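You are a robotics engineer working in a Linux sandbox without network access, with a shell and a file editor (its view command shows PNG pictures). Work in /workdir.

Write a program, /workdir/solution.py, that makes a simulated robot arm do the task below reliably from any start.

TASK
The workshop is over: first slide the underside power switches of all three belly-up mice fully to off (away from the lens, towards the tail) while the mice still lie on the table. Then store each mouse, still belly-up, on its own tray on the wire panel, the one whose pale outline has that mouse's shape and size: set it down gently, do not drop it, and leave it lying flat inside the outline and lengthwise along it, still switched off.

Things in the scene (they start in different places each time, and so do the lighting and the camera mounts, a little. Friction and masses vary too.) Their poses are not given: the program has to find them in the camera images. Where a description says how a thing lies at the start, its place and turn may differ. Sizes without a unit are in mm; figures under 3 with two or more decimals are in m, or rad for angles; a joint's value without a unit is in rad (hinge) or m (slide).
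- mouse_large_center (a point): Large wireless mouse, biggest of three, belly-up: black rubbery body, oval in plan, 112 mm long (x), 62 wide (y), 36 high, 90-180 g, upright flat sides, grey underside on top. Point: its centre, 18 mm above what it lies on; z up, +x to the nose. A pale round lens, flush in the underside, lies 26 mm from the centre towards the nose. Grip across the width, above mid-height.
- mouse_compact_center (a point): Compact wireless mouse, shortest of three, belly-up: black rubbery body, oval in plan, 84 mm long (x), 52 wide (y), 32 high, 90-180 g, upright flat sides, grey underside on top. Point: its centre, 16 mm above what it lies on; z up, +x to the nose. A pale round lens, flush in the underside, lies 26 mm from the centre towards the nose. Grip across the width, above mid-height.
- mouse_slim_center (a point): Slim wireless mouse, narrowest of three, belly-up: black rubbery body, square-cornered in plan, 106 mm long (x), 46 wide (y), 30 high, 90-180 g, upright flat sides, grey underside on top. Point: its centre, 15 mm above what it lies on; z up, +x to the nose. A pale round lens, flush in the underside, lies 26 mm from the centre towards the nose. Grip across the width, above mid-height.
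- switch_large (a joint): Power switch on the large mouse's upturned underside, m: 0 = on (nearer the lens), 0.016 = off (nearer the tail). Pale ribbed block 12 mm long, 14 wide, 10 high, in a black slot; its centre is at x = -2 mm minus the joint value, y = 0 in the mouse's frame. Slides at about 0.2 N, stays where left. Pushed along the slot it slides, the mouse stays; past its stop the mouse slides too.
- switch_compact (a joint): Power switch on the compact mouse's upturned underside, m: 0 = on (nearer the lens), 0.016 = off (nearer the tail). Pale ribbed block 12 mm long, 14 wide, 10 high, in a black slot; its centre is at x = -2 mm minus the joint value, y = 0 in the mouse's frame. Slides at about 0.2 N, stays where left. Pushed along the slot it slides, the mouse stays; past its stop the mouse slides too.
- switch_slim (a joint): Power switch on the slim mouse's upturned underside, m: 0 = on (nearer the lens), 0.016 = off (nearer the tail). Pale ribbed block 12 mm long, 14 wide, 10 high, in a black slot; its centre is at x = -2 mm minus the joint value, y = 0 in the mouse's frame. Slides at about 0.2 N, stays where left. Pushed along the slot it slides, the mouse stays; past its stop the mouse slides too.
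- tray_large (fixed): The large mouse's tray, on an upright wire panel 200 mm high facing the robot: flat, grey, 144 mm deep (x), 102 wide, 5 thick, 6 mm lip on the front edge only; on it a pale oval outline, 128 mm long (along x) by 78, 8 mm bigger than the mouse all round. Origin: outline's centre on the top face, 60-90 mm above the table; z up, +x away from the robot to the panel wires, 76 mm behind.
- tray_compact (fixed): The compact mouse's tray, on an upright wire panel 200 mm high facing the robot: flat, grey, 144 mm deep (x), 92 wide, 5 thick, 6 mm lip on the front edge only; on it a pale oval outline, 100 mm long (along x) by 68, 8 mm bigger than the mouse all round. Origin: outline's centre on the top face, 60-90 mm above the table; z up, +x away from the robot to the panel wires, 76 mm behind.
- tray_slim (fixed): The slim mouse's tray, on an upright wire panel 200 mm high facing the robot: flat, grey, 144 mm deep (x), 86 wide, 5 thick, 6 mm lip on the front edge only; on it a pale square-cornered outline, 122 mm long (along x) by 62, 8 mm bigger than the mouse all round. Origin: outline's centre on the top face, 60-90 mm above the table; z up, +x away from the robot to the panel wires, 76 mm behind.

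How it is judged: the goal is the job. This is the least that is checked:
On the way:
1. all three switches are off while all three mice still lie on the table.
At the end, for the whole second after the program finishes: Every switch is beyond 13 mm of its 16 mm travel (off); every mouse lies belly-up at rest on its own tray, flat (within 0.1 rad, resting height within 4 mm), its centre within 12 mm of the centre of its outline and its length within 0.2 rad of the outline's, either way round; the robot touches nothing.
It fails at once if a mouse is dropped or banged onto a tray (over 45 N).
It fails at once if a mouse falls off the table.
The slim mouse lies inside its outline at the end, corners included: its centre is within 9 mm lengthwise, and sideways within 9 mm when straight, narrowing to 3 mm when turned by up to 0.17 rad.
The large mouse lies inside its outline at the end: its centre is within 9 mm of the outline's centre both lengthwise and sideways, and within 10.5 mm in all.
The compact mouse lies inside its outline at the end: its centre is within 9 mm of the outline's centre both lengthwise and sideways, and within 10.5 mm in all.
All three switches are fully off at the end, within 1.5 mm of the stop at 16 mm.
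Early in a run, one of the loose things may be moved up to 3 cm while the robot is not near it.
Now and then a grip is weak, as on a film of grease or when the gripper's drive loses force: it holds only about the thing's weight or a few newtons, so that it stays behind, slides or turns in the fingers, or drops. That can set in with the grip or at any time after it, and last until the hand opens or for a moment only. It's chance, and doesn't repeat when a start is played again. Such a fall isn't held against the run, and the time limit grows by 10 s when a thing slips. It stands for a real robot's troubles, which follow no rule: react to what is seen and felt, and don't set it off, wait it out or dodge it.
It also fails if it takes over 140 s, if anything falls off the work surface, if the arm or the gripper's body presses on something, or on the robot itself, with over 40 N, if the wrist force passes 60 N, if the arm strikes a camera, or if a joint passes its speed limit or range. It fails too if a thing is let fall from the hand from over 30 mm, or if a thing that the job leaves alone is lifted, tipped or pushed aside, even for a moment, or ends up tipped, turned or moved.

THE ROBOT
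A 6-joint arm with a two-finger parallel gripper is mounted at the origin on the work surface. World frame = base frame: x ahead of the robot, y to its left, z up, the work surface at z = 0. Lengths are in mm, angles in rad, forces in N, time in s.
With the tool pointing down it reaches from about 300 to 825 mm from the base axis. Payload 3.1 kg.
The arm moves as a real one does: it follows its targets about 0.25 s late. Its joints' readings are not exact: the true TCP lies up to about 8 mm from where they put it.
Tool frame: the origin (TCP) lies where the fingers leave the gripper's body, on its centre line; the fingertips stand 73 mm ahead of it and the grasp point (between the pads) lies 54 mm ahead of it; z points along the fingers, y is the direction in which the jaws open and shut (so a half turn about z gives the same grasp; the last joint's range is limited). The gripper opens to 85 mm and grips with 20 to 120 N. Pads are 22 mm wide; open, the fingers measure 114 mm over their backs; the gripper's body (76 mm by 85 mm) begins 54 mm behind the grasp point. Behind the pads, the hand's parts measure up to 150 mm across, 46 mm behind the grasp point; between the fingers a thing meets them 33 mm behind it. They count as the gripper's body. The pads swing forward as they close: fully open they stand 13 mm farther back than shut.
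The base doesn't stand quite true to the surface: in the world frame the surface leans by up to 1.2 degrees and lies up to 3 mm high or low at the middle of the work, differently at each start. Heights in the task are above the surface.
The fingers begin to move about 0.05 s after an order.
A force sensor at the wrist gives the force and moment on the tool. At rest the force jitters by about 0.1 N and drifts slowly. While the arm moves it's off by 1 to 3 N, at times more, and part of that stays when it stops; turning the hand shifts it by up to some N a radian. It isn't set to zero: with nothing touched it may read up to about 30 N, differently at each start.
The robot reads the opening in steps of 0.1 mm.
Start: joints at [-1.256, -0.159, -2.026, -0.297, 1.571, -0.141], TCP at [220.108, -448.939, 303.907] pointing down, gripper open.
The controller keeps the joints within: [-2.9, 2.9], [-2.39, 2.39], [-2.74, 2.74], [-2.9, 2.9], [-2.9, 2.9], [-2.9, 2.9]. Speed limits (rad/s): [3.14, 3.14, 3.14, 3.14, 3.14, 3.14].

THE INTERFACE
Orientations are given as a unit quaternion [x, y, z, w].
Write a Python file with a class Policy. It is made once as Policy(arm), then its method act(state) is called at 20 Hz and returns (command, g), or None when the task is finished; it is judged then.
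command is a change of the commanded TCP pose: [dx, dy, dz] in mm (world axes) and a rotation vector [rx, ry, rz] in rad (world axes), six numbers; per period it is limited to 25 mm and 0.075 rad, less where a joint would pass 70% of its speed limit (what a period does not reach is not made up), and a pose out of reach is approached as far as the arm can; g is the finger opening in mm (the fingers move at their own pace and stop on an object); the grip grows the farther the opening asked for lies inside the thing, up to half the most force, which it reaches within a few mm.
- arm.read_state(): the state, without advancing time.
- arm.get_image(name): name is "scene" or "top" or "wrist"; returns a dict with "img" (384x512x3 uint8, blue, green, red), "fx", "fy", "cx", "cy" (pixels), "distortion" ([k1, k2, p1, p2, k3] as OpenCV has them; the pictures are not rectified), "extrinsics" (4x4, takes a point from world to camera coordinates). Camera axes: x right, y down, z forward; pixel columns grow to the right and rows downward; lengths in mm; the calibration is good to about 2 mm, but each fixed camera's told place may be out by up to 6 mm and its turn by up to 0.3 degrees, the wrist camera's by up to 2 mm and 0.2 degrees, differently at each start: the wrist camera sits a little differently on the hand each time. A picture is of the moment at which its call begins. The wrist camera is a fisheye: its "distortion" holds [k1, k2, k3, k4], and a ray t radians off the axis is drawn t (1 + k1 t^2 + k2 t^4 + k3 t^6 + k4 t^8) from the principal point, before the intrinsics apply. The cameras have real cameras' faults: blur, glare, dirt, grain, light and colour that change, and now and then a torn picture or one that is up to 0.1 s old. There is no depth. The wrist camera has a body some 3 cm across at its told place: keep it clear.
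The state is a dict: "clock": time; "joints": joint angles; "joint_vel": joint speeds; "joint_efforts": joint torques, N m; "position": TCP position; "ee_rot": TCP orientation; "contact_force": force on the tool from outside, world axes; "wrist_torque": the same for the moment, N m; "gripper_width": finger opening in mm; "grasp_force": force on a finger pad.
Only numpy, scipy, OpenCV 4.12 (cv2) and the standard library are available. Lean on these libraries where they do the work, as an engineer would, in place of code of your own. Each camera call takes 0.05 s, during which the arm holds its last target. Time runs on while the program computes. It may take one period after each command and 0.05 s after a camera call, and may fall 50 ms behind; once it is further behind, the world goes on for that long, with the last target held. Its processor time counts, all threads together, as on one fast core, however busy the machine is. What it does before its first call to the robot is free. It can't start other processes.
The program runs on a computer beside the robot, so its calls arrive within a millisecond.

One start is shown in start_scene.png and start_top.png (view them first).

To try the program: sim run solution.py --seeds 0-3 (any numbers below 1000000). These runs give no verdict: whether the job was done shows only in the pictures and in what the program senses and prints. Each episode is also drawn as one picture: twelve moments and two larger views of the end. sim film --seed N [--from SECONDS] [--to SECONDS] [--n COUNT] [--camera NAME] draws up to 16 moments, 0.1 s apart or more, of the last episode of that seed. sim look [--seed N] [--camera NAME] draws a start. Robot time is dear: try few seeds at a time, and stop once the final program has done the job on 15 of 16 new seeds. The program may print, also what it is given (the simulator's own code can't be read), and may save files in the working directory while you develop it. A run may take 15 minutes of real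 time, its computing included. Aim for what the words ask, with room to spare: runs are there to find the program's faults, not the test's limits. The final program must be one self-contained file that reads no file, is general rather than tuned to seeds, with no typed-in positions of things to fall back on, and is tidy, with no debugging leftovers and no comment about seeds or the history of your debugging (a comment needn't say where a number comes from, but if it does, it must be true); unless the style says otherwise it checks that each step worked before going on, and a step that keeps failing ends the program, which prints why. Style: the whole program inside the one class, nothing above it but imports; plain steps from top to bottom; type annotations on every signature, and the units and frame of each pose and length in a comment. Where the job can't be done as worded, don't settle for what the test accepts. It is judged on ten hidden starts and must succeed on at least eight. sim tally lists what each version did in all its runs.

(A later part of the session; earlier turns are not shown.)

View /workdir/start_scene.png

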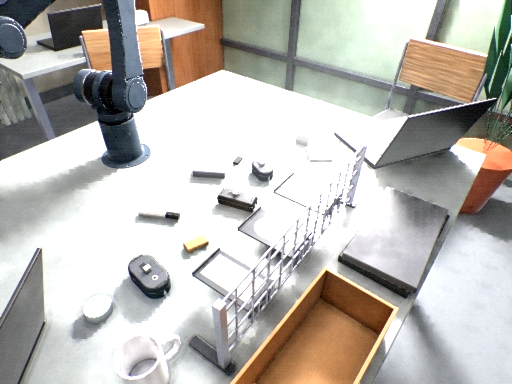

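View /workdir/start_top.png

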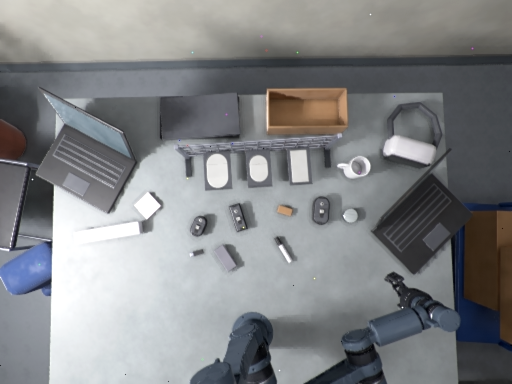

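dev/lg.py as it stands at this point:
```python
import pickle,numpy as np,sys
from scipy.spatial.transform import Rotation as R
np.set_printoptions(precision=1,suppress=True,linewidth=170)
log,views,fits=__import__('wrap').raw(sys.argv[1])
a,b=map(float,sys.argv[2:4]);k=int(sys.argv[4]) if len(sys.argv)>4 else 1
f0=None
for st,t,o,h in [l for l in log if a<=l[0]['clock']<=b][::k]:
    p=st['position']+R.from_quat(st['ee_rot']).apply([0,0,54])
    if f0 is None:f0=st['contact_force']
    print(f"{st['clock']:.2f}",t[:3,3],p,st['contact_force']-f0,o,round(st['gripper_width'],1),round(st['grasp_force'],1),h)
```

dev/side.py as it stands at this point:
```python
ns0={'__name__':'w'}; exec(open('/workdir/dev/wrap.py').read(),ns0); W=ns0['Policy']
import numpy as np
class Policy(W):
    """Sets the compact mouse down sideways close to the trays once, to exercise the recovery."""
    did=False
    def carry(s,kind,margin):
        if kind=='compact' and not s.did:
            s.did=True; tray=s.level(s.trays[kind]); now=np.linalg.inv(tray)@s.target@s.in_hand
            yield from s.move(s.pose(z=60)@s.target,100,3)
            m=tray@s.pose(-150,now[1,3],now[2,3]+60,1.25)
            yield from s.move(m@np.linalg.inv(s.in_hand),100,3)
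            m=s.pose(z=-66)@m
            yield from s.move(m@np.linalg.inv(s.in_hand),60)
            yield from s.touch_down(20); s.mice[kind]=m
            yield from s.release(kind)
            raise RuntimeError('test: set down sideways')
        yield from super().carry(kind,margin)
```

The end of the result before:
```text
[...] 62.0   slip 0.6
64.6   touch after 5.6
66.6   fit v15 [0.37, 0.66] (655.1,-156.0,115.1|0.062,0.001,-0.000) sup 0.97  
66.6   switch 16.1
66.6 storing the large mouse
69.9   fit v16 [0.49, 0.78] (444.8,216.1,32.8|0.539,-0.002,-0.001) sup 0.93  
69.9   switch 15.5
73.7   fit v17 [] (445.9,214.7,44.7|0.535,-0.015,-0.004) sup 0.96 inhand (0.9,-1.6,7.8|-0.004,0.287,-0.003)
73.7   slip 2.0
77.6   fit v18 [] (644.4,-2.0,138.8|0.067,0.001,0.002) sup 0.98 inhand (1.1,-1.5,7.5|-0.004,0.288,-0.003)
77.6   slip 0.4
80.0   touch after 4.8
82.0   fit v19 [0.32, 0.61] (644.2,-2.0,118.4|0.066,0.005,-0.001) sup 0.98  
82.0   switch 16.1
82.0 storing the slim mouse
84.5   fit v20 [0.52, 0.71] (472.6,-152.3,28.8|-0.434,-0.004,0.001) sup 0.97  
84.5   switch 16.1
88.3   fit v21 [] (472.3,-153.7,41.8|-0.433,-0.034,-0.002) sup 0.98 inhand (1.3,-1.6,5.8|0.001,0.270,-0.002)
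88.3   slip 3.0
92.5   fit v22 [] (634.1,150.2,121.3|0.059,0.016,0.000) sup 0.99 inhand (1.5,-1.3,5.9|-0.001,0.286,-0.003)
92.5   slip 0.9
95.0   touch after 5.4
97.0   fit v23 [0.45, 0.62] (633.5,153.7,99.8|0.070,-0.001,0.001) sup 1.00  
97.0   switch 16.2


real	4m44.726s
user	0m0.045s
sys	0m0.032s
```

```bash
cd /workdir; python3 dev/lg.py 19 85.5 89.6 4; sed -i 's/pose(-150,/pose(-125,/' dev/side.py; time sim run dev/side.py --seeds 15-15; awk '$1>50 && $1<85' dev/runs/21.txt
```

```text
85.54 [616.5 127.6 121.4] [615.8 127.  121.5] [0. 0. 0.] 38.0 44.6 61.2 slim
85.89 [616.1 127.1 118.5] [616.1 126.8 121.4] [0.1 0.2 0.1] 38.0 44.6 61.2 slim
86.09 [616.4 127.5 110.5] [615.9 126.8 117.4] [-0.4  0.   0.1] 38.0 44.6 61.9 slim
86.29 [616.6 127.6 107.4] [617.4 126.9 112.9] [-0.3 -0.5  1.9] 38.0 45.8 6.8 slim
86.49 [616.6 127.6 107.4] [618.  127.1 110. ] [ 0.1 -0.6  2.3] 38.0 45.6 9.7 slim
86.69 [616.6 127.6 107.4] [618.1 127.1 109.2] [ 0.  -0.7  2.2] 38.0 45.6 10.1 slim
86.89 [616.6 127.6 107.4] [617.8 127.1 108.6] [ 0.4 -0.7  2.1] 38.0 45.6 10.4 slim
87.09 [616.6 127.6 105.8] [617.1 127.1 107.5] [ 0.2 -0.3  2.2] 38.0 45.8 11.0 slim
87.29 [616.6 127.6 104.2] [617.  127.1 106.2] [ 0.1 -0.6  2.7] 38.0 45.8 10.3 slim
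87.49 [616.6 127.6 102.6] [616.9 127.2 104.5] [-0.  -0.5  2.2] 38.0 45.8 9.8 slim
87.69 [616.6 127.6 101. ] [616.9 127.2 102.9] [ 0.2 -1.2  1.9] 38.0 45.8 9.8 slim
87.89 [616.6 127.6  99.4] [616.9 127.2 101.4] [ 0.2 -0.9  2.2] 38.0 45.8 9.8 slim
88.09 [616.6 127.6  97.8] [616.9 127.2  99.8] [-0.1 -1.4  2.2] 38.0 45.8 9.8 slim
88.29 [616.6 127.6  96.2] [616.9 127.2  98.2] [-0.3 -1.2  2.1] 38.0 45.8 9.8 slim
88.49 [616.6 127.6  94.6] [616.9 127.2  96.6] [-0.3 -1.4  2.2] 38.0 45.9 9.8 slim
88.69 [616.6 127.6  93. ] [616.9 127.2  95. ] [-0.  -1.   2.3] 38.0 45.9 9.8 slim
88.89 [616.6 127.6  91.4] [616.9 127.2  93.4] [-0.4 -1.2  3.1] 38.0 45.9 10.2 slim
89.09 [616.6 127.6  93.3] [617.6 127.3  93.2] [-0.6 -0.9  7.8] 38.0 45.9 10.1 slim
89.29 [616.6 127.6  93.3] [617.4 126.   92.2] [ 0.4 -0.2  1.4] 58.0 57.9 0.0 None
89.49 [616.6 127.6  93.3] [616.3 128.8  91.5] [-0.2  0.1  2. ] 58.0 58.1 0.0 None
seed 15: stopped at 56.30 s: the arm or the gripper's body pressed on something with over 40 N (gripper body on tray_compact_c1) (56.3 s, 3.17 s of it while the program computed)
  peaks (forces smoothed over 0.04 s; joint_speed as a share of its limit): {'wrist_N': 48.22, 'joint_speed': 0.35}
  printed:
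    record 21
    46.8 s, storing the compact mouse: the grip did not hold
seed 15 drawn, picture: /workdir/pics/film_33_15.png
1 run
51.7   fit v13 [] (476.4,2.9,41.4|-0.183,0.013,0.004) sup 0.99 inhand (1.5,0.6,6.0|0.003,0.293,0.004)
51.7   slip 2.1

real	2m26.457s
user	0m0.040s
sys	0m0.016s
```

```bash
cd /workdir; sed -i 's/pose(-125,/pose(-150,/' dev/side.py; cat >> dev/side.py <<'E'
    towed=False
    def free_grip(s,kind):
        if s.did and not s.towed:
            s.towed=True; return None
        return super().free_grip(kind)
E
time sim run dev/side.py --seeds 14-14; awk '$1>50 && $1<85' dev/runs/22.txt; cat solution.py | sed -n 1,330p
```

```text
seed 14: ran (112.46 s, 3.46 s of it while the program computed)
  peaks (forces smoothed over 0.04 s; joint_speed as a share of its limit): {'wrist_N': 11.47, 'joint_speed': 0.35}
  printed:
    record 22
    51.8 s, storing the compact mouse: test: set down sideways
    60.2 s, storing the compact mouse: there was no room for the fingers
    97.2 s, storing the slim mouse: the grip did not hold
    All three mice are switched off and stored.
    t=111 l:(-0.1,0.5,36.0|0.003,-0.001,-0.000) sw 16.0 c:(0.1,0.2,31.2|-0.003,-0.000,0.001) sw 16.4 s:(-0.3,1.9,28.9|0.002,-0.002,0.004) sw 16.3
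seed 14 drawn, picture: /workdir/pics/film_34_14.png
1 run
50.8   touch after 4.2
53.6   fit v12 [0.38, 0.75] (494.2,-8.9,31.0|1.320,-0.000,-0.000) sup 0.95  
53.6   switch 15.8
57.1   touch after 6.7
61.8   fit v13 [0.45, 0.79] (469.6,-12.5,30.7|0.696,-0.000,-0.001) sup 0.94  
61.8   switch 15.9
65.5   fit v14 [] (470.8,-13.5,43.2|0.695,-0.011,-0.000) sup 0.97 inhand (0.9,-1.6,6.3|-0.002,0.267,0.000)
65.5   slip 2.6
69.0   fit v15 [] (654.8,-156.5,145.8|0.063,-0.004,0.000) sup 0.99 inhand (1.1,-1.5,5.9|-0.004,0.262,-0.000)
69.0   slip 0.6
71.7   touch after 5.2
73.7   fit v16 [0.37, 0.65] (655.1,-156.2,115.3|0.063,0.000,0.000) sup 0.97  
73.7   switch 16.4
73.7 storing the large mouse
76.9   fit v17 [0.49, 0.78] (444.5,216.5,32.8|0.536,-0.003,-0.000) sup 0.96  
76.9   switch 15.6
80.6   fit v18 [] (445.1,215.1,39.8|0.539,-0.021,-0.003) sup 0.96 inhand (-1.1,-1.7,3.3|0.002,0.282,-0.001)
80.6   slip 5.3
84.6   fit v19 [] (644.4,-2.2,139.2|0.065,0.004,0.001) sup 0.98 inhand (-0.8,-1.5,3.3|0.002,0.286,-0.001)
84.6   slip 0.4
from typing import Any, Generator, Iterable, Optional

import cv2
import numpy as np
from scipy.ndimage import gaussian_filter1d, map_coordinates
from scipy.optimize import least_squares
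from scipy.spatial.transform import Rotation


class Policy:
    """Switches three belly-up mice off, then stores each on its own tray.

    Lengths are in mm, angles in rad, forces in N, times in s. A pose is a 4x4 matrix,
    in the world frame unless its comment says otherwise. The frames:
      hand:  origin at the grasp point, x towards the wrist camera, z from fingers to wrist;
      mouse: origin in the middle of the upturned underside, x to the nose, z up;
      tray:  origin in the middle of the outline, x to the panel, z up.
    The top camera tells roughly where things are; the wrist camera measures them from close
    by, where the arm's own errors nearly cancel; heights are finally found by touch.
    A step that fails raises RuntimeError and is tried again from a fresh look. A thing that
    can't be found raises LookupError, which ends the job.
    """

    # A step yields one (command, finger opening in mm) per period and may return a result.
    Step = Generator[tuple[np.ndarray, float], None, Any]
    # A flat drawing, back to front: (contour in mm in the thing's frame, grey level 0..1).
    Drawing = list[tuple[np.ndarray, float]]

    # Length, width and height of each mouse, mm.
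    SIZES = {"large": (112.0, 62.0, 36.0), "compact": (84.0, 52.0, 32.0), "slim": (106.0, 46.0, 30.0)}
    RIM = 4.0  # mm of black body that show around the grey underside
    TRAVEL = 16.0  # mm, a switch from on to off
    OFF = 15.0  # mm of travel seen, from which a switch counts as off
    TRAY_FRONT = -73.0  # mm, x of the lip's outer face in the tray frame
    PANEL_X, PANEL_TOP = 76.0, 200.0  # mm: the wires' x in the tray frame, their top's world z
    LOOK_Y = 300.0  # mm, world y; farther out stand tall things, so the hand looks on from here
    GAP = 12.0  # mm that the fingers open beyond a mouse's width
    PERIOD = 0.05  # s
    TRIES = 5
    # The hand frame in the TCP frame.
    TCP_TO_HAND = np.array([[1.0, 0, 0, 0], [0, -1, 0, 0], [0, 0, -1, 54], [0, 0, 0, 1]])

    def __init__(self, arm: Any) -> None:
        cv2.setNumThreads(1)
        self.arm = arm
        self.state: dict[str, Any] = {}
        self.target = np.eye(4)  # hand pose that the arm is heading for
        self.opening = 85.0  # mm, finger opening asked for
        self.tare = np.zeros(3)  # N, world axes, wrist force with nothing touched
        self.held: Optional[str] = None  # the mouse that should be in the fingers
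        self.in_hand = np.eye(4)  # its pose in the hand frame
        self.trays: dict[str, np.ndarray] = {}  # tray poses
        self.mice: dict[str, np.ndarray] = {}  # mouse poses, as last known
        self.travel: dict[str, float] = {}  # mm, switch positions, as last seen
        self.grip_rise = dict.fromkeys(self.SIZES, 0.0)  # mm, to pass over things beside a mouse
        self.falls = 0
        self.steps = self.job()

    def act(self, state: dict[str, Any]) -> Optional[tuple[np.ndarray, float]]:
        self.state = state
        try:
            return next(self.steps, None)
        except (RuntimeError, LookupError) as error:
            print(f"Giving up: {error}")
            return None

    # ---------------------------------------------------------------- the job

    def job(self) -> Step:
        self.target, self.tare = self.hand(), self.state["contact_force"]
        top = yield from self.picture("top")
        self.trays = {kind: self.spot_tray(top, kind) for kind in self.SIZES}
        spots = self.spot_mice(top, 0.0)
        yield from self.stand_aside()

        for kind in sorted(self.SIZES, key=lambda k: self.trays[k][1, 3]):
            yield from self.retry(f"measuring the {kind} tray", self.measure_tray, kind)

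        # The three likeliest spots from left to right, then the others as long as needed.
        for spot in sorted(spots[:3], key=lambda s: -s[1, 3]) + spots[3:]:
            if len(self.mice) < len(self.SIZES):
                kind = yield from self.inspect(spot, [k for k in self.SIZES if k not in self.mice])
                if kind:
                    yield from self.retry(f"switching the {kind} mouse off", self.switch_off, kind)
        for kind in self.SIZES:
            if kind not in self.mice:
                yield from self.search(kind)
                yield from self.retry(f"switching the {kind} mouse off", self.switch_off, kind)

        # The shortest way first, so that the long ways pass over fewer mice.
        order = sorted(self.SIZES, key=lambda k: abs((self.mice[k] - self.trays[k])[1, 3]))
        for kind in order:
            yield from self.retry(f"storing the {kind} mouse", self.store, kind)
        if self.falls:  # a falling mouse may have knocked a stored one
            for kind in reversed(order[:-1]):
                yield from self.retry(f"checking the {kind} mouse", self.store, kind)
        print("All three mice are switched off and stored.")

    def retry(self, what: str, step: Any, *args: Any) -> Step:
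        """Runs step(attempt, *args) until it gets through."""
        for attempt in range(self.TRIES):
            try:
                return (yield from step(attempt, *args))
            except RuntimeError as error:
                print(f"{self.state['clock']:.1f} s, {what}: {error}")
        raise RuntimeError(f"{what} failed {self.TRIES} times")

    def measure_tray(self, attempt: int, kind: str) -> Step:
        """Improves a tray's rough pose by a look from just above it."""
        rough = self.trays[kind]
        self.opening = 85.0
        yield from self.travel_to(rough @ self.pose(-30 - 15 * attempt, 0, 105) @ self.pose(pitch=-0.3))
        view = yield from self.picture("wrist")
        edges = self.edges(self.body(kind, 8))
        guesses = [self.match(view, self.tray_drawing(kind), rough @ self.pose(z=dz), 30, [0.0], 1.5, 12)[0]
                   for dz in (-16, -8, 0, 8, 16)]
        tray, support = self.fit(view, edges, max(guesses, key=lambda g: g[0])[1])
        if support < 0.6 or not 45 < tray[2, 3] < 105:
            raise RuntimeError("its outline was not seen clearly")
        self.trays[kind] = tray

    def switch_off(self, attempt: int, kind: str) -> Step:
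        """Slides a switch to its stop with the shut fingertips and looks at the result."""
        if attempt:
            yield from self.locate(kind)
        if self.travel[kind] >= self.OFF:
            return
        # Mouse x, mm: from 7 mm ahead of the switch to a little past its stop.
        start, end = 11 - self.travel[kind], 4 - self.TRAVEL - 2.5 - attempt / 2
        shortfall = self.overreach(self.pusher(self.level(self.mice[kind]), start, 0), 0)
        if shortfall > 0 and self.is_on_table(self.mice[kind]):
            yield from self.slide_out(kind, shortfall + 4)
        yield from self.push(self.level(self.mice[kind]), start, end)
        yield from self.locate(kind)
        if self.travel[kind] < self.OFF:
            raise RuntimeError(f"the switch is only at {self.travel[kind]:.1f} mm")

    def store(self, attempt: int, kind: str) -> Step:
        """Brings a mouse from wherever it is into its outline and looks at the result."""
        if not self.held:
            yield from self.locate(kind)
            if not self.is_stored(kind):
                yield from self.pick(kind)
        if self.held:
            yield from self.carry(kind, 12 + 5 * attempt)
            yield from self.set_down(kind)
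            yield from self.locate(kind)
        if self.travel[kind] < self.OFF:
            yield from self.switch_off(0, kind)
        if not self.is_stored(kind):
            raise RuntimeError("it does not lie well inside its outline")

    def push(self, top: np.ndarray, start: float, end: float) -> Step:
        """Feels for the mouse's upper face, which is about the xy plane of the pose `top`, and
        pushes the switch just above it, from x = start to x = end (mm in that frame)."""
        if self.is_on_table(top) and self.overreach(self.pusher(top, start, 0), 0) > 0:
            raise RuntimeError("a tray is in the fingers' way")
        self.opening = 0.0
        yield from self.move(self.pusher(top, start, 25), 150, 6)
        yield from self.move(self.pusher(top, start, 5), 50)
        touched = yield from self.touch_down(14)
        face = (touched - self.pusher(top, start, 0))[2, 3]  # mm, felt height above the seen one
        if face > 7:
            raise RuntimeError("the fingers landed on the switch")
        end += 7 * touched[2, 0]  # the leaning fingers meet the switch's top edge first
        yield from self.move(self.pusher(top, start, face + 3), 30, 1, limit=25)
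        yield from self.move(self.pusher(top, end, face + 3), 25)
        yield from self.move(self.pusher(top, end + 6, face + 6), 40, 4)
        yield from self.move(self.pusher(top, end + 6, face + 25), 100, 10)

    def slide_out(self, kind: str, distance: float) -> Step:
        """Slides a mouse along the table, `distance` mm away from the trays, by its free end."""
        yield from self.close_on(kind)
        outwards = -self.level(self.trays[kind])[:2, 0] * distance  # mm, world x and y
        self.mice[kind] = self.pose(*outwards) @ self.mice[kind]
        yield from self.move(self.pose(*outwards, 0.5) @ self.target, 20, limit=25)
        yield from self.release(kind)
        yield from self.locate(kind)

    def tow(self, kind: str) -> Step:
        """Pushes a mouse away from the trays by its switch, which also swings its tail outwards."""
        top = self.level(self.trays[kind])
        top[:3, 3] = (self.mice[kind] @ self.pose(x=-2 - self.travel[kind]))[:3, 3]
        yield from self.push(top, 14, -25)
        self.mice[kind] = self.pose(*(-25 * top[:2, 0])) @ self.mice[kind]

    def close_on(self, kind: str) -> Step:
        """Lowers the fingers to either side of a mouse and closes them on it."""
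        width = self.SIZES[kind][1]
        grip = self.free_grip(kind)
        if grip is None:
            yield from self.tow(kind)
            raise RuntimeError("there was no room for the fingers")
        self.opening = width + self.GAP
        yield from self.move(self.pose(z=30) @ grip, 120, 2)
        try:
            yield from self.move(grip, 40, limit=7)
        except RuntimeError:
            self.grip_rise[kind] = min(self.grip_rise[kind] + 6, 12)
            raise
        self.opening = width - 8
        yield from self.wait(0.4)
        if abs(self.state["gripper_width"] - width) > 3.5:
            yield from self.release(kind)
            raise RuntimeError("the fingers did not close on its sides")

    def pick(self, kind: str) -> Step:
        """Grips a mouse across its width and lifts it just clear of what it lay on."""
        yield from self.close_on(kind)
        mouse, grip = self.mice[kind], self.target
        self.held, self.in_hand = kind, np.linalg.inv(self.hand()) @ mouse
        yield from self.move(self.pose(z=12) @ grip, 40, 1)
        slip = yield from self.see_slip(kind)
        if slip > 6 or self.state["grasp_force"] < 25:
            yield from self.move(self.pose(z=2) @ grip, 30)
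            yield from self.release(kind)
            self.mice[kind] = mouse
            raise RuntimeError("the grip did not hold")

    def carry(self, kind: str, margin: float) -> Step:
        """Takes the held mouse to above its outline, along a lane in front of the trays and
        then straight in over the lip. `margin` is the room (mm) left to the trays."""
        length, _, height = self.SIZES[kind]
        tray = self.level(self.trays[kind])
        # Mouse poses in the tray frame.
        now = np.linalg.inv(tray) @ self.target @ self.in_hand
        over = self.facing(self.pose(z=height + 8 + margin), now)
        way = []
        if abs(now[1, 3]) > 30 or now[2, 3] < height - 10:
            nose = now[0, 3] + (self.body(kind) @ now[0, :2]).max()  # mm, its foremost x
            backed = self.pose(x=min(self.TRAY_FRONT - margin / 2 - nose, 0)) @ now
            # Low, in case it falls, but above the switches of the mice on the table.
            rise = max(64 + height - tray[2, 3] - now[2, 3], 0)
            raised = self.pose(min(self.TRAY_FRONT - margin - nose, 0), 0, rise) @ now
            in_front = self.pose(x=self.TRAY_FRONT - margin - length / 2) @ over
            way = [(backed, 60, 2), (raised, 130, 8), (in_front, 190, 12)]
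        for mouse, speed, within in way + [(over, 150, 2)]:
            yield from self.move(tray @ mouse @ np.linalg.inv(self.in_hand), speed, within)

    def set_down(self, kind: str) -> Step:
        """Lowers the held mouse, as it is now seen to sit in the hand, until its tray bears it."""
        yield from self.see_slip(kind)
        rest = self.facing(self.trays[kind], self.target @ self.in_hand) @ self.pose(z=self.SIZES[kind][2])
        hand = self.pose(z=6) @ rest @ np.linalg.inv(self.in_hand)
        if self.meets_panel(hand):  # levelling a tipped mouse would take the camera too far forward
            hand = self.pose(*(rest - self.target @ self.in_hand)[:2, 3]) @ self.target
        yield from self.move(hand, 30, limit=8)
        yield from self.touch_down(25)
        yield from self.release(kind)
        self.mice[kind] = rest

    def release(self, kind: str) -> Step:
        """Opens the fingers and draws them up out of the way."""
        self.held = None
        self.opening = self.SIZES[kind][1] + self.GAP
        yield from self.wait(0.4)
        yield from self.move(self.pose(z=40) @ self.target, 100, 12)

    def is_stored(self, kind: str) -> bool:
        offset = np.linalg.inv(self.trays[kind]) @ self.mice[kind]  # mouse pose in the tray frame
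        error = np.abs(offset[:3, 3] - [0, 0, self.SIZES[kind][2]])  # mm
        return bool((error < [5.5, 4, 10]).all() and abs(offset[1, 0]) < 0.06 and abs(offset[2, 0]) < 0.06)

    @staticmethod
    def is_on_table(mouse: np.ndarray) -> bool:
        """Whether a mouse pose is too low to be on a tray."""
        return bool(mouse[2, 3] < 70)

    # ---------------------------------------------------------------- finding a mouse

    def locate(self, kind: str) -> Step:
        """Measures a mouse where it was last known to be, or else searches for it."""
        if not (yield from self.inspect(self.mice[kind], [kind])):
            yield from self.search(kind)

    def search(self, kind: str) -> Step:
        """Takes the arm out of the top camera's view and inspects whatever looks like a mouse."""
        yield from self.stand_aside()
        top = yield from self.picture("top")
        others = [pose for other, pose in self.mice.items() if other != kind]
        for spot in self.spot_mice(top, self.travel.get(kind, 0.0)):
            if all(np.linalg.norm((spot - other)[:2, 3]) > 40 for other in others):
                if (yield from self.inspect(self.landing(spot, kind), [kind])):
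                    return
        raise LookupError(f"the {kind} mouse is nowhere to be seen belly-up")

    def landing(self, pose: np.ndarray, kind: str) -> np.ndarray:
        """The pose a mouse has when it lies on the tray or the table under this pose."""
        lying = self.level(pose)
        lying[2, 3] = self.SIZES[kind][2]
        for tray in self.trays.values():
            x, y = (np.linalg.inv(tray) @ pose)[:2, 3]
            if x > self.TRAY_FRONT and abs(y) < 55:
                lying[2, 3] += tray[2, 3]
        return lying

    def inspect(self, spot: np.ndarray, kinds: list[str]) -> Step:
        """Looks for one of these mice near a pose; notes its pose and switch, returns its kind."""
        self.opening = 75.0
        spot = self.level(spot)
        tray = self.level(self.trays[kinds[0]])
        # The second look is from farther back and higher (mm), which shifts glare and shadow and
        # sees under a tray's edge, and allows for any turn and some tilt (rad).
        for back, rise, swing, tilt in ((10, 75, 0.6, 0.005), (45, 105, np.pi, 0.05)):
            x, y = (np.linalg.inv(tray) @ spot)[:2, 3]
            turn = (np.linalg.inv(tray) @ self.facing(spot, tray))[1, 0]  # sine of its yaw to the trays
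            above = tray @ self.pose(min(x, 0) - back, y, yaw=np.clip(turn, -0.5, 0.5), pitch=-self.lean(spot))
            above[1, 3] = np.clip(above[1, 3], -self.LOOK_Y, self.LOOK_Y)
            above[:2, 3] *= max(405 / np.hypot(*above[:2, 3]), 1)  # within the elbow's range
            above[2, 3] = spot[2, 3] + rise
            while self.overreach(above, self.opening) > 0:
                above[2, 3] += 10
            yield from self.travel_to(above)
            view = yield from self.picture("wrist")
            guesses = []
            for kind in kinds:
                for travel in (0.0, self.TRAVEL) if kind in self.mice else (0.0,):
                    drawing = self.mouse_drawing(kind, travel)
                    score, guess = self.match(view, drawing, spot, 50, np.arange(-swing, swing, 0.1), 1.5, 4)[0]
                    guesses.append((score, kind, travel, guess))
            for score, kind, travel, guess in sorted(guesses, key=lambda g: -g[0]):
                if score > 0.3:
                    edges = self.mouse_edges(kind, travel)
                    if self.is_on_table(guess):  # a tray may hide a part of it
                        ahead = self.transform(np.linalg.inv(tray) @ guess, edges[:, :3])[:, 0]
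                        edges = edges[ahead < max(self.TRAY_FRONT - 5, np.median(ahead))]
                    mouse, support = self.fit(view, edges, guess, tilt)
                    if support > 0.65:
                        self.mice[kind], self.travel[kind] = mouse, self.read_switch(view, mouse)
                        return kind

real	4m49.142s
user	0m0.060s
sys	0m0.019s
```

```bash
cd /workdir; python3 - <<'E'
exec(open('dev/ed.py').read())
rep("from typing import Any, Generator","from typing import Any, Callable, Generator")
rep("        self.falls = 0\n","        self.falls = 0  # how often a mouse has slipped out of the fingers\n        self.attempt = 0  # how often the present step has failed\n")
rep("        yield from self.stand_aside()\n\n        for kind in sorted","        yield from self.retry(\"leaving the start\", self.stand_aside)\n\n        for kind in sorted")
rep("""            if len(self.mice) < len(self.SIZES):
                kind = yield from self.inspect(spot, [k for k in self.SIZES if k not in self.mice])
""","""            missing = [k for k in self.SIZES if k not in self.mice]
            if missing:
                kind = yield from self.retry("looking at a mouse", self.inspect, spot, missing)
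""")
rep("""                yield from self.search(kind)
                yield from self.retry""","""                yield from self.retry(f"searching for the {kind} mouse", self.search, kind)
                yield from self.retry""")
between("    def retry(","            except RuntimeError",'''    def retry(self, what: str, step: Callable[..., Step], *args: Any) -> Step:
        """Runs step(*args) until it gets through, and returns its result."""
        for attempt in range(self.TRIES):
            self.attempt = attempt
            try:
                return (yield from step(*args))
''')
s=s.replace("(self, attempt: int, kind: str)","(self, kind: str)")
rep("-30 - 15 * attempt","-30 - 15 * self.attempt")
rep("        if attempt:\n","        if self.attempt:\n")
rep("- 2.5 - attempt / 2","- 2.5 - self.attempt / 2")
between("        if not self.held:\n            yield from self.locate(kind)","    def push(",'''        if self.held:
            yield from self.see_slip(kind)
        else:
            yield from self.locate(kind)
            if not self.is_stored(kind):
                yield from self.pick(kind)
        if self.held:
            yield from self.carry(kind, 12 + 3 * self.attempt)
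            yield from self.set_down(kind)
            yield from self.locate(kind)
        if self.travel[kind] < self.OFF:  # a slip can jolt the switch
            yield from self.switch_off(kind)
        if not self.is_stored(kind):
            raise RuntimeError("it does not lie well inside its outline")
        miss = np.linalg.norm((self.mice[kind] - self.trays[kind])[:2, 3])  # mm
        print(f"The {kind} mouse lies {miss:.1f} mm from its outline's centre, switch at {self.travel[kind]:.1f} mm.")

''')
rep("""            yield from self.move(self.pose(z=2) @ grip, 30)
""","""            lifted = (self.target @ self.in_hand - mouse)[2, 3]  # mm
            yield from self.move(self.pose(z=-np.clip(lifted - 2, 0, 10)) @ self.target, 30)
""")
rep("self.pose(z=height + 8 + margin)","self.pose(z=height + 11 + margin)")
rep("""        way = []
        if abs""","""        way = [(self.pose(z=over[2, 3] - now[2, 3]) @ now, 60, 3)]  # enough if it is at its tray already
        if abs""")
rep("""        for mouse, speed, within in way""","""        # Each leg: mouse pose, speed in mm/s, and how near (mm) to get before going on.
        for mouse, speed, within in way""")
rep("""    def is_stored(self, kind: str) -> bool:
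""","""    def is_stored(self, kind: str) -> bool:
        \"\"\"Whether a mouse was last seen lying flat, straight and well inside its outline.\"\"\"
""")
save()
E
sed -n '330,$p' solution.py; time sim run solution.py --seeds 100-103
```

```text
                    guesses.append((score, kind, travel, guess))
            for score, kind, travel, guess in sorted(guesses, key=lambda g: -g[0]):
                if score > 0.3:
                    edges = self.mouse_edges(kind, travel)
                    if self.is_on_table(guess):  # a tray may hide a part of it
                        ahead = self.transform(np.linalg.inv(tray) @ guess, edges[:, :3])[:, 0]
                        edges = edges[ahead < max(self.TRAY_FRONT - 5, np.median(ahead))]
                    mouse, support = self.fit(view, edges, guess, tilt)
                    if support > 0.65:
                        self.mice[kind], self.travel[kind] = mouse, self.read_switch(view, mouse)
                        return kind
        return None

    def see_slip(self, kind: str) -> Step:
        """Measures the held mouse's pose in the hand anew. Returns how far (mm) its nose or tail
        has slipped, infinity if it is not seen."""
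        view = yield from self.picture("wrist")
        expected = self.hand() @ self.in_hand
        drawing = self.mouse_drawing(kind, self.TRAVEL)
        edges = self.mouse_edges(kind, self.TRAVEL)
        edges = edges[self.transform(self.in_hand, edges[:, :3])[:, 0] > -26]  # the palm hides the tail
        mouse, support = self.fit(view, edges, expected, 0.1)
        for drop, pitch in ((0, 0), (10, 0), (5, 0.25), (5, -0.25)):
            if support < 0.8:
                guess = self.match(view, drawing, expected @ self.pose(z=-drop, pitch=pitch), 15, [0.0], 1.0, 4)[0][1]
                mouse, support = max((mouse, support), self.fit(view, edges, guess, 0.1), key=lambda f: f[1])
        if support < 0.6:
            return np.inf
        self.in_hand = np.linalg.inv(self.hand()) @ mouse
        ends = np.array([[40.0, 0, 0], [-40, 0, 0]])  # mm, mouse frame
        return float(np.linalg.norm(self.transform(mouse, ends) - self.transform(expected, ends), axis=1).max())

    # ---------------------------------------------------------------- motion

    def hand(self) -> np.ndarray:
        """The hand pose by the joints' readings."""
        tcp = self.pose(*self.state["position"])
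        tcp[:3, :3] = Rotation.from_quat(self.state["ee_rot"]).as_matrix()
        return tcp @ self.TCP_TO_HAND

    def lean(self, thing: np.ndarray) -> float:
        """How far (rad) the hand leans back at this pose: enough to keep the camera off the panel
        and the hand off the trays, but less near the base, where the elbow would fold too far."""
        return float(np.interp(np.hypot(*thing[:2, 3]), [420, 490], [0.22, 0.3]))

    def pusher(self, top: np.ndarray, x: float, z: float) -> np.ndarray:
        """The hand pose that puts the shut fingertips' lowest edge at (x, 0, z) mm in a level
        frame. The hand leans only as far as that frame faces the panel."""
        return top @ self.pose(x, 0, z, pitch=-self.lean(top) * max(top[0, 0], 0)) @ self.pose(11, 0, 19)

    def free_grip(self, kind: str) -> Optional[np.ndarray]:
        """The hand pose that grips the upper part of a mouse's sides, as near its middle as the
        trays and the other mice allow; None if they leave no room."""
        length, width, _ = self.SIZES[kind]
        mouse = self.facing(self.mice[kind], self.trays[kind])
        opening = width + self.GAP
        setback = 13 * (width / 85) ** 2.5  # mm that the pads stand back when on the mouse
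        # The corners of the open fingertips, hand frame, mm.
        tips = np.array([[x, side * (opening / 2 + y), -10] for x in (-11, 0, 11) for y in (0, 12) for side in (-1, 1)])
        for x in sorted(np.arange(9, 15 - length / 2, -3), key=abs):
            grip = mouse @ self.pose(x, 0, self.grip_rise[kind] - 2, pitch=-self.lean(mouse)) @ self.pose(z=-setback)
            room = [-self.overreach(grip, opening)] if self.is_on_table(mouse) else []  # mm
            for other in self.mice.keys() - {kind}:
                body = self.body(other).astype(np.float32)
                corners = self.transform(np.linalg.inv(self.mice[other]) @ grip, tips)[:, :2]
                room += [-cv2.pointPolygonTest(body, corner, True) - 1 for corner in corners.tolist()]
            if all(gap >= 0 for gap in room):
                return grip
        return None

    def cruise(self) -> float:
        """The world z (mm) of the grasp point at which the fingers clear mice on the trays."""
        return max(tray[2, 3] for tray in self.trays.values()) + 78

    def overreach(self, hand: np.ndarray, opening: float) -> float:
        """How far (mm) a hand pose at this opening (mm) must move away from the panel so that no
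        part of the hand is at or under a tray; negative if there is room."""
        # The hand's front left edge, from the fingertip up to the body, hand frame, mm.
        pad, knuckle = opening / 2, 62 + 13 * opening / 85
        edge = np.array([[11, pad + 10, -19], [13, pad + 15, 5], [20, pad + 15, 17], [15, knuckle, 46]])
        edge = np.vstack([np.linspace(a, b, 6) for a, b in zip(edge, edge[1:])] + [[38, 0, 54], [27, 30, 54]])
        points = self.transform(hand, np.vstack([edge, edge * [1, -1, 1]]))
        worst = -np.inf
        for kind, tray in self.trays.items():
            x, y, z = self.transform(np.linalg.inv(tray), points).T
            near = (np.abs(y) < self.SIZES[kind][1] / 2 + 28) & (z < 12)
            worst = max(worst, np.max(x[near] - self.TRAY_FRONT + 5, initial=-np.inf))
        return float(worst)

    def meets_panel(self, hand: np.ndarray) -> bool:
        """Whether a hand pose brings the camera, the body or a knuckle close to the panel."""
        # Balls in the hand frame: x, y, z, radius in mm.
        balls = np.array([[74, -5, 124, 16], [0, 0, 95, 45], [0, 58, 46, 20], [0, -58, 46, 20]])
        centres = self.transform(hand, balls[:, :3])
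        ahead = self.PANEL_X - self.transform(np.linalg.inv(self.trays["large"]), centres)[:, 0]
        above = centres[:, 2] - self.PANEL_TOP
        return bool((np.hypot(ahead.clip(0), above.clip(0)) < balls[:, 3] + 8).any())

    def command(self, hand: np.ndarray) -> Step:
        """Spends one period heading for a hand pose close to the present target."""
        old, new = (pose @ np.linalg.inv(self.TCP_TO_HAND) for pose in (self.target, hand))
        turn = Rotation.from_matrix(new[:3, :3] @ old[:3, :3].T).as_rotvec()
        self.target = hand
        yield np.r_[new[:3, 3] - old[:3, 3], turn], self.opening
        if self.held and self.state["gripper_width"] < self.SIZES[self.held][1] - 4.5:
            self.mice[self.held] = self.landing(self.hand() @ self.in_hand, self.held)
            self.held = None
            self.falls += 1
            raise RuntimeError("it slipped out of the fingers")

    def move(self, goal: np.ndarray, speed: float, within: float = 0.0, limit: float = 15.0) -> Step:
        """Moves the hand straight to a pose at a mean speed (mm/s), and waits until it is `within`
        mm of it or at rest. Backs off if it meets a force of more than `limit` N."""
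        if self.meets_panel(goal):
            raise RuntimeError("the hand would come too near the panel")
        start = self.target
        shift = goal[:3, 3] - start[:3, 3]
        turn = Rotation.from_matrix(goal[:3, :3] @ start[:3, :3].T).as_rotvec()
        periods = int(max(np.linalg.norm(shift) / speed, np.linalg.norm(turn) / 0.7) / self.PERIOD) + 1
        for i in range(1, periods + 25):
            share = min(i / periods, 1.0)
            share = share * share * (3 - 2 * share)
            hand = self.pose(*(start[:3, 3] + share * shift))
            hand[:3, :3] = Rotation.from_rotvec(share * turn).as_matrix() @ start[:3, :3]
            before = self.state["position"]
            yield from self.command(hand)
            # The force reading errs the more, the faster the arm moves.
            slack = 0.07 * np.linalg.norm(self.state["position"] - before) / self.PERIOD  # N
            if np.linalg.norm(self.state["contact_force"] - self.tare) > limit + slack:
                yield from self.back_off(start)
                raise RuntimeError("the hand ran into something")
            distance = np.linalg.norm((self.hand() - goal)[:3, 3])
            if i >= periods and (distance < within or i > periods + 6 and self.at_rest()):
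                break
        if distance > within + 8:
            self.target = self.hand()
            raise RuntimeError("the arm did not get there")

    def back_off(self, start: np.ndarray) -> Step:
        """Takes the hand, as fast as it may, up to 10 mm back towards the pose it came from."""
        here = self.hand()[:3, 3]
        way = start[:3, 3] - here
        goal = here + way * 10 / max(np.linalg.norm(way), 10)
        for _ in range(10):
            shift = goal - self.target[:3, 3]
            yield from self.command(self.pose(*(shift * 24 / max(np.linalg.norm(shift), 24))) @ self.target)

    def travel_to(self, goal: np.ndarray, within: float = 0.0) -> Step:
        """Moves the empty hand to `within` mm of a pose; if that is far, by a way above
        everything on the trays."""
        if np.linalg.norm((goal - self.target)[:2, 3]) > 45:
            rise = self.cruise() - self.target[2, 3]
            if rise > 0:
                yield from self.move(self.pose(z=rise) @ self.target, 200, 15)
            yield from self.move(self.pose(z=max(self.cruise() - goal[2, 3], 0)) @ goal, 260, 25 + within)
        yield from self.move(goal, 150, within)

    def stand_aside(self) -> Step:
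        """Takes the empty hand near the base, where it hides little from the top camera."""
        yield from self.travel_to(self.pose(320, -240, 210, yaw=-0.5), 60)

    def touch_down(self, depth: float) -> Step:
        """Lowers the hand slowly, by at most `depth` mm, until it feels support, and stops it
        there. Returns that hand pose."""
        forces = []
        for _ in range(3):
            yield from self.command(self.target)
            forces.append(self.state["contact_force"][2])
        free = np.mean(forces)  # N, upwards, with nothing touched
        for _ in range(int(depth / 0.4) + 5):
            yield from self.command(self.pose(z=-0.4) @ self.target)
            if self.state["contact_force"][2] - free > 3.5:
                touched = self.hand()
                yield from self.command(self.pose(z=(touched - self.target)[2, 3]) @ self.target)
                return touched
        raise RuntimeError("no support was felt")

    def wait(self, seconds: float) -> Step:
        for _ in range(round(seconds / self.PERIOD)):
            yield from self.command(self.target)

    def at_rest(self) -> bool:
        return bool(np.abs(self.state["joint_vel"]).max() < 0.006)

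    # ---------------------------------------------------------------- vision

    def picture(self, camera: str) -> Step:
        """Waits for the arm to rest, then returns the camera's calibration with the median of
        three pictures ("grey", 0..1), which drops a torn one."""
        for _ in range(20):
            yield from self.command(self.target)
            if self.at_rest():
                break
        # At rest and free, the target is where the arm reads it is, and the force is the tare.
        self.target, self.tare = self.hand(), self.state["contact_force"]
        shots = [self.arm.get_image(camera) for _ in range(3)]
        view = shots[-1]
        greys = [cv2.cvtColor(shot["img"], cv2.COLOR_BGR2GRAY) for shot in shots]
        return {
            "grey": np.sort(greys, axis=0)[1].astype(np.float32) / 255,
            "lens": cv2.fisheye if camera == "wrist" else cv2,
            "matrix": np.array([[view["fx"], 0, view["cx"]], [0, view["fy"], view["cy"]], [0, 0, 1]]),
            "distortion": np.asarray(view["distortion"], float),
            "extrinsics": np.asarray(view["extrinsics"], float),
        }

    def spot_tray(self, top: dict[str, Any], kind: str) -> np.ndarray:
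        """A tray's rough pose from the top camera, at the middle of the trays' range of heights."""
        turns = np.arange(-0.48, 0.49, 0.04)
        score, tray = self.match(top, self.tray_drawing(kind), self.pose(500, 0, 75), 400, turns, 3.0, 12)[0]
        if score < 0.6:
            raise LookupError(f"the {kind} tray is not in the top camera's view")
        return tray

    def spot_mice(self, top: dict[str, Any], travel: float) -> list[np.ndarray]:
        """Rough poses of what looks like a mouse in the top camera, the likeliest first."""
        turns = np.arange(-np.pi, np.pi, np.pi / 18)
        found = []
        for kind, (_, _, height) in self.SIZES.items():
            drawing = self.mouse_drawing(kind, travel)
            found += self.match(top, drawing, self.pose(500, 0, height), 400, turns, 3.0, 5, 4)
        to_tray = np.linalg.inv(self.trays["large"])
        return [pose for score, pose in self.distinct(found) if score > 0.3 and (to_tray @ pose)[0, 3] < 30][:6]

    def match(self, view: dict[str, Any], drawing: Drawing, plane: np.ndarray, reach: float,
              turns: Iterable[float], cell: float, detail: float, count: int = 1) -> list[tuple[float, np.ndarray]]:
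        """The best (correlation, pose) pairs of a drawing lying in the xy plane of a pose, about
        `reach` mm around it and turned by one of `turns`. `cell` is the mm per pixel worked
        at; shading broader than `detail` mm is ignored."""
        def bandpass(image: np.ndarray) -> np.ndarray:
            image = np.log(image + 0.08)
            return cv2.GaussianBlur(image, (0, 0), 0.7) - cv2.GaussianBlur(image, (0, 0), detail / cell)

        half = (np.abs(drawing[0][0]).max(axis=0) / cell).astype(int) + 10  # pixels, with a border
        canvas = np.full((2 * half[::-1] + 1) * 5, drawing[0][1], np.float32)
        for contour, grey in drawing[1:]:
            cv2.fillPoly(canvas, [np.round((contour / cell + half) * 5 + 2).astype(np.int32)], grey)
        canvas = cv2.resize(canvas, None, fx=0.2, fy=0.2, interpolation=cv2.INTER_AREA)
        template = bandpass(cv2.GaussianBlur(canvas, (0, 0), 0.6))[10:-10, 10:-10]
        template = (template - template.mean()) / (template.std() * np.sqrt(template.size))

        middle = int((reach + 75) / cell)  # pixel of the plane's origin
        size = (2 * middle + 1,) * 2
        to_plane = np.array([[cell, 0, -middle * cell], [0, cell, -middle * cell], [0, 0, 1]])
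        to_camera = (view["extrinsics"] @ plane)[:3, [0, 1, 3]] @ to_plane
        maps = view["lens"].initUndistortRectifyMap(
            view["matrix"], view["distortion"], np.linalg.inv(to_camera), np.eye(3), size, cv2.CV_32FC1)
        flat = bandpass(cv2.remap(view["grey"], *maps, cv2.INTER_LINEAR, borderMode=cv2.BORDER_REPLICATE))
        outside = cv2.circle(np.ones(size, np.uint8), (middle, middle), int(reach / cell), 0, -1) > 0

        found = []
        for turn in turns:
            turned = cv2.warpAffine(flat, cv2.getRotationMatrix2D((middle, middle), np.degrees(turn), 1), size)
            # The floor under the energy keeps blank areas from scoring.
            energy = cv2.boxFilter(turned * turned, -1, template.shape[::-1]) + 1e-4
            scores = cv2.filter2D(turned, -1, template) / np.sqrt(energy * template.size)
            scores[outside] = -1
            for _ in range(count):
                _, score, _, pixel = cv2.minMaxLoc(scores)
                cv2.circle(scores, pixel, int(40 / cell), -1, -1)
                found.append((score, plane @ self.pose(yaw=turn) @ self.pose(*((np.array(pixel) - middle) * cell))))
        return self.distinct(found)

    @staticmethod
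    def distinct(found: list[tuple[float, np.ndarray]]) -> list[tuple[float, np.ndarray]]:
        """Sorts (score, pose) pairs, best first, and keeps the best within any 40 mm."""
        kept: list[tuple[float, np.ndarray]] = []
        for score, pose in sorted(found, key=lambda f: -f[0]):
            if all(np.linalg.norm((pose - other)[:2, 3]) > 40 for _, other in kept):
                kept.append((score, pose))
        return kept

    def fit(self, view: dict[str, Any], edges: np.ndarray, guess: np.ndarray,
            tilt: float = 0.005) -> tuple[np.ndarray, float]:
        """Refines a pose until a model's edges lie on the picture's; it may pitch by about `tilt`
        rad. Returns the pose and the share of the edges that the picture bears out."""
        points, normals = edges[:, :3], edges[:, 3:]
        change = np.zeros(6)  # x, y, z, yaw, pitch, roll in the guess's frame
        for reach in (4.0, 2.5, 2.0):
            pose = guess @ self.pose(*change)
            offsets = np.arange(-reach, reach + 0.01, 0.2)  # mm along each normal
            profiles = self.sample(view, pose, points[:, None] + offsets[:, None] * normals[:, None])
            slopes = gaussian_filter1d(profiles, 2.5, order=1, mode="nearest") / 0.2  # grey per mm
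            peak = (slopes * np.exp(-0.5 * (offsets / reach) ** 2)).argmax(axis=1)
            clear = slopes[np.arange(len(peak)), peak] > 0.012
            on_edge = points + offsets[peak, None] * normals
            pixels = self.project(view, pose, on_edge)
            across = self.project(view, pose, on_edge + normals) - pixels
            across /= (across ** 2).sum(axis=1, keepdims=True)  # mm along the normal per pixel

            def misfit(trial: np.ndarray) -> np.ndarray:
                gaps = ((self.project(view, guess @ self.pose(*trial), points) - pixels) * across).sum(axis=1)
                # Wide gaps belong to other edges, so they level off.
                return np.r_[0.8 * np.arctan(gaps / 0.8) * clear, 0.5 * trial[4:] / [tilt, 0.005]]

            result = least_squares(misfit, change, max_nfev=8, ftol=1e-3, x_scale=[1, 1, 3, 0.02, 0.02, 0.02])
            change = result.x
        return guess @ self.pose(*change), float(np.mean(clear & (np.abs(result.fun[:-2]) < 0.6)))

    def read_switch(self, view: dict[str, Any], mouse: np.ndarray) -> float:
        """The switch's travel (mm), from where its pale top ends towards the tail."""
        xs = np.arange(-34.0, 14.0, 0.1)  # mm, mouse x
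        grid = np.stack(np.meshgrid(xs, np.arange(-4.0, 4.1), [10.0], indexing="ij"), axis=-1)
        profile = self.sample(view, mouse, grid).mean(axis=(1, 2))
        block = np.r_[np.full(30, -2.0), np.ones(120), np.full(30, -2.0)]
        tail = int(np.correlate(profile, block).argmax()) + 30
        slope = gaussian_filter1d(profile, 5, order=1)
        tail += int(slope[tail - 20:tail + 20].argmax()) - 20
        return float(-8 - xs[tail])

    def sample(self, view: dict[str, Any], pose: np.ndarray, points: np.ndarray) -> np.ndarray:
        """The grey levels at points (mm) given in a pose's frame."""
        pixels = self.project(view, pose, points)
        return map_coordinates(view["grey"], [pixels[..., 1], pixels[..., 0]], order=1, mode="nearest")

    def project(self, view: dict[str, Any], pose: np.ndarray, points: np.ndarray) -> np.ndarray:
        """The pixels (column, row) of points (mm) given in a pose's frame."""
        seen = self.transform(view["extrinsics"] @ pose, points).reshape(-1, 1, 3)
        pixels, _ = view["lens"].projectPoints(seen, np.zeros(3), np.zeros(3), view["matrix"], view["distortion"])
        return pixels.reshape(*points.shape[:-1], 2)

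    # ---------------------------------------------------------------- shapes and poses

    def body(self, kind: str, margin: float = 0.0) -> np.ndarray:
        """A mouse's contour in plan (mm, mouse frame), grown by `margin` mm all round."""
        length, width, _ = self.SIZES[kind]
        return self.contour(length + 2 * margin, width + 2 * margin, kind != "slim")

    def mouse_drawing(self, kind: str, travel: float) -> Drawing:
        """Surroundings, body, underside, lens, its dark middle, slot, and switch at `travel` mm."""
        length, width, _ = self.SIZES[kind]
        return [(self.contour(length + 12, width + 12, False), 0.45),
                (self.body(kind), 0.18),
                (self.body(kind, -self.RIM), 0.3),
                (self.contour(13, 13, True, 26), 0.9),
                (self.contour(6, 6, True, 26), 0.2),
                (self.contour(34, 16, False, -10), 0.18),
                (self.contour(12, 14, False, -2 - travel), 0.8)]

    def tray_drawing(self, kind: str) -> Drawing:
        """Tray and outline."""
        length, width, _ = self.SIZES[kind]
        return [(self.contour(length + 32, width + 36, False), 0.35), (self.body(kind, 8), 0.8)]

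    def mouse_edges(self, kind: str, travel: float) -> np.ndarray:
        """The edges of the underside, of the lens, and of the slot away from the switch."""
        _, _, underside, lens, pupil, slot, _ = (contour for contour, _ in self.mouse_drawing(kind, travel))
        slot = self.edges(slot[::-1])
        return np.vstack([self.edges(underside), self.edges(lens), self.edges(pupil[::-1]),
                          slot[np.abs(slot[:, 0] + 2 + travel) > 12]])

    @staticmethod
    def edges(contour: np.ndarray) -> np.ndarray:
        """Rows of a point (mm) and the unit normal to the pale side, left of the contour's course."""
        along = np.roll(contour, -1, axis=0) - np.roll(contour, 1, axis=0)
        along /= np.linalg.norm(along, axis=1, keepdims=True)
        zeros = np.zeros(len(contour))
        return np.c_[contour, zeros, -along[:, 1], along[:, 0], zeros]

    @staticmethod
    def contour(length: float, width: float, oval: bool, x: float = 0.0) -> np.ndarray:
        """Points (mm), anticlockwise, around a rectangle centred at (x, 0); round-ended if oval."""
        radius = width / 2 if oval else 0.0
        corners = []
        for quarter, (sign_x, sign_y) in enumerate([(1, 1), (-1, 1), (-1, -1), (1, -1)]):
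            angles = np.linspace(quarter, quarter + 1, 16) * np.pi / 2
            corners.append(np.c_[x + sign_x * (length / 2 - radius) + radius * np.cos(angles),
                                 sign_y * (width / 2 - radius) + radius * np.sin(angles)])
        ring = np.vstack(corners + [corners[0][:1]])
        run = np.r_[0, np.cumsum(np.linalg.norm(np.diff(ring, axis=0), axis=1))]
        stops = np.linspace(0, run[-1], int(run[-1] / 1.5), endpoint=False)
        return np.c_[np.interp(stops, run, ring[:, 0]), np.interp(stops, run, ring[:, 1])]

    @staticmethod
    def pose(x: float = 0.0, y: float = 0.0, z: float = 0.0,
             yaw: float = 0.0, pitch: float = 0.0, roll: float = 0.0) -> np.ndarray:
        pose = np.eye(4)
        pose[:3, :3] = Rotation.from_euler("ZYX", [yaw, pitch, roll]).as_matrix()
        pose[:3, 3] = x, y, z
        return pose

    @staticmethod
    def transform(pose: np.ndarray, points: np.ndarray) -> np.ndarray:
        return points @ pose[:3, :3].T + pose[:3, 3]

    def level(self, pose: np.ndarray) -> np.ndarray:
        """The pose with its z axis set upright."""
        return self.pose(*pose[:3, 3], yaw=np.arctan2(pose[1, 0], pose[0, 0]))

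    def facing(self, pose: np.ndarray, other: np.ndarray) -> np.ndarray:
        """The pose, turned half round if that brings its x axis nearer to the other's."""
        return pose if pose[:3, 0] @ other[:3, 0] >= 0 else pose @ self.pose(yaw=np.pi)
seed 100: ran (93.82 s, 4.12 s of it while the program computed)
  peaks (forces smoothed over 0.04 s; joint_speed as a share of its limit): {'wrist_N': 10.92, 'joint_speed': 0.43}
  printed:
    47.9 s, storing the slim mouse: the grip did not hold
    The slim mouse lies 0.9 mm from its outline's centre, switch at 15.9 mm.
    The large mouse lies 0.3 mm from its outline's centre, switch at 15.9 mm.
    The compact mouse lies 0.9 mm from its outline's centre, switch at 16.1 mm.
    All three mice are switched off and stored.
seed 101: ran (92.65 s, 3.0 s of it while the program computed)
  peaks (forces smoothed over 0.04 s; joint_speed as a share of its limit): {'wrist_N': 12.75, 'joint_speed': 0.41}
  printed:
    The large mouse lies 0.2 mm from its outline's centre, switch at 16.2 mm.
    62.1 s, storing the compact mouse: the grip did not hold
    The compact mouse lies 0.2 mm from its outline's centre, switch at 16.2 mm.
    The slim mouse lies 1.3 mm from its outline's centre, switch at 16.5 mm.
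    All three mice are switched off and stored.
seed 102: ran (98.09 s, 2.64 s of it while the program computed)
  peaks (forces smoothed over 0.04 s; joint_speed as a share of its limit): {'wrist_N': 12.59, 'joint_speed': 0.56}
  printed:
    45.4 s, storing the large mouse: the grip did not hold
    The large mouse lies 0.0 mm from its outline's centre, switch at 15.9 mm.
    67.6 s, storing the slim mouse: the grip did not hold
    The slim mouse lies 0.8 mm from its outline's centre, switch at 15.7 mm.
    The compact mouse lies 1.0 mm from its outline's centre, switch at 15.9 mm.
    All three mice are switched off and stored.
seed 103: ran (83.83 s, 2.98 s of it while the program computed)
  peaks (forces smoothed over 0.04 s; joint_speed as a share of its limit): {'wrist_N': 11.48, 'joint_speed': 0.55}
  printed:
    The slim mouse lies 2.1 mm from its outline's centre, switch at 16.4 mm.
    The large mouse lies 0.4 mm from its outline's centre, switch at 15.6 mm.
    The compact mouse lies 0.2 mm from its outline's centre, switch at 16.3 mm.
    All three mice are switched off and stored.
seed 100 drawn, picture: /workdir/pics/film_38_100.png
seed 101 drawn, picture: /workdir/pics/film_38_101.png
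seed 102 drawn, picture: /workdir/pics/film_38_102.png
seed 103 drawn, picture: /workdir/pics/film_38_103.png
4 run

real	4m22.745s
user	0m0.050s
sys	0m0.050s
```

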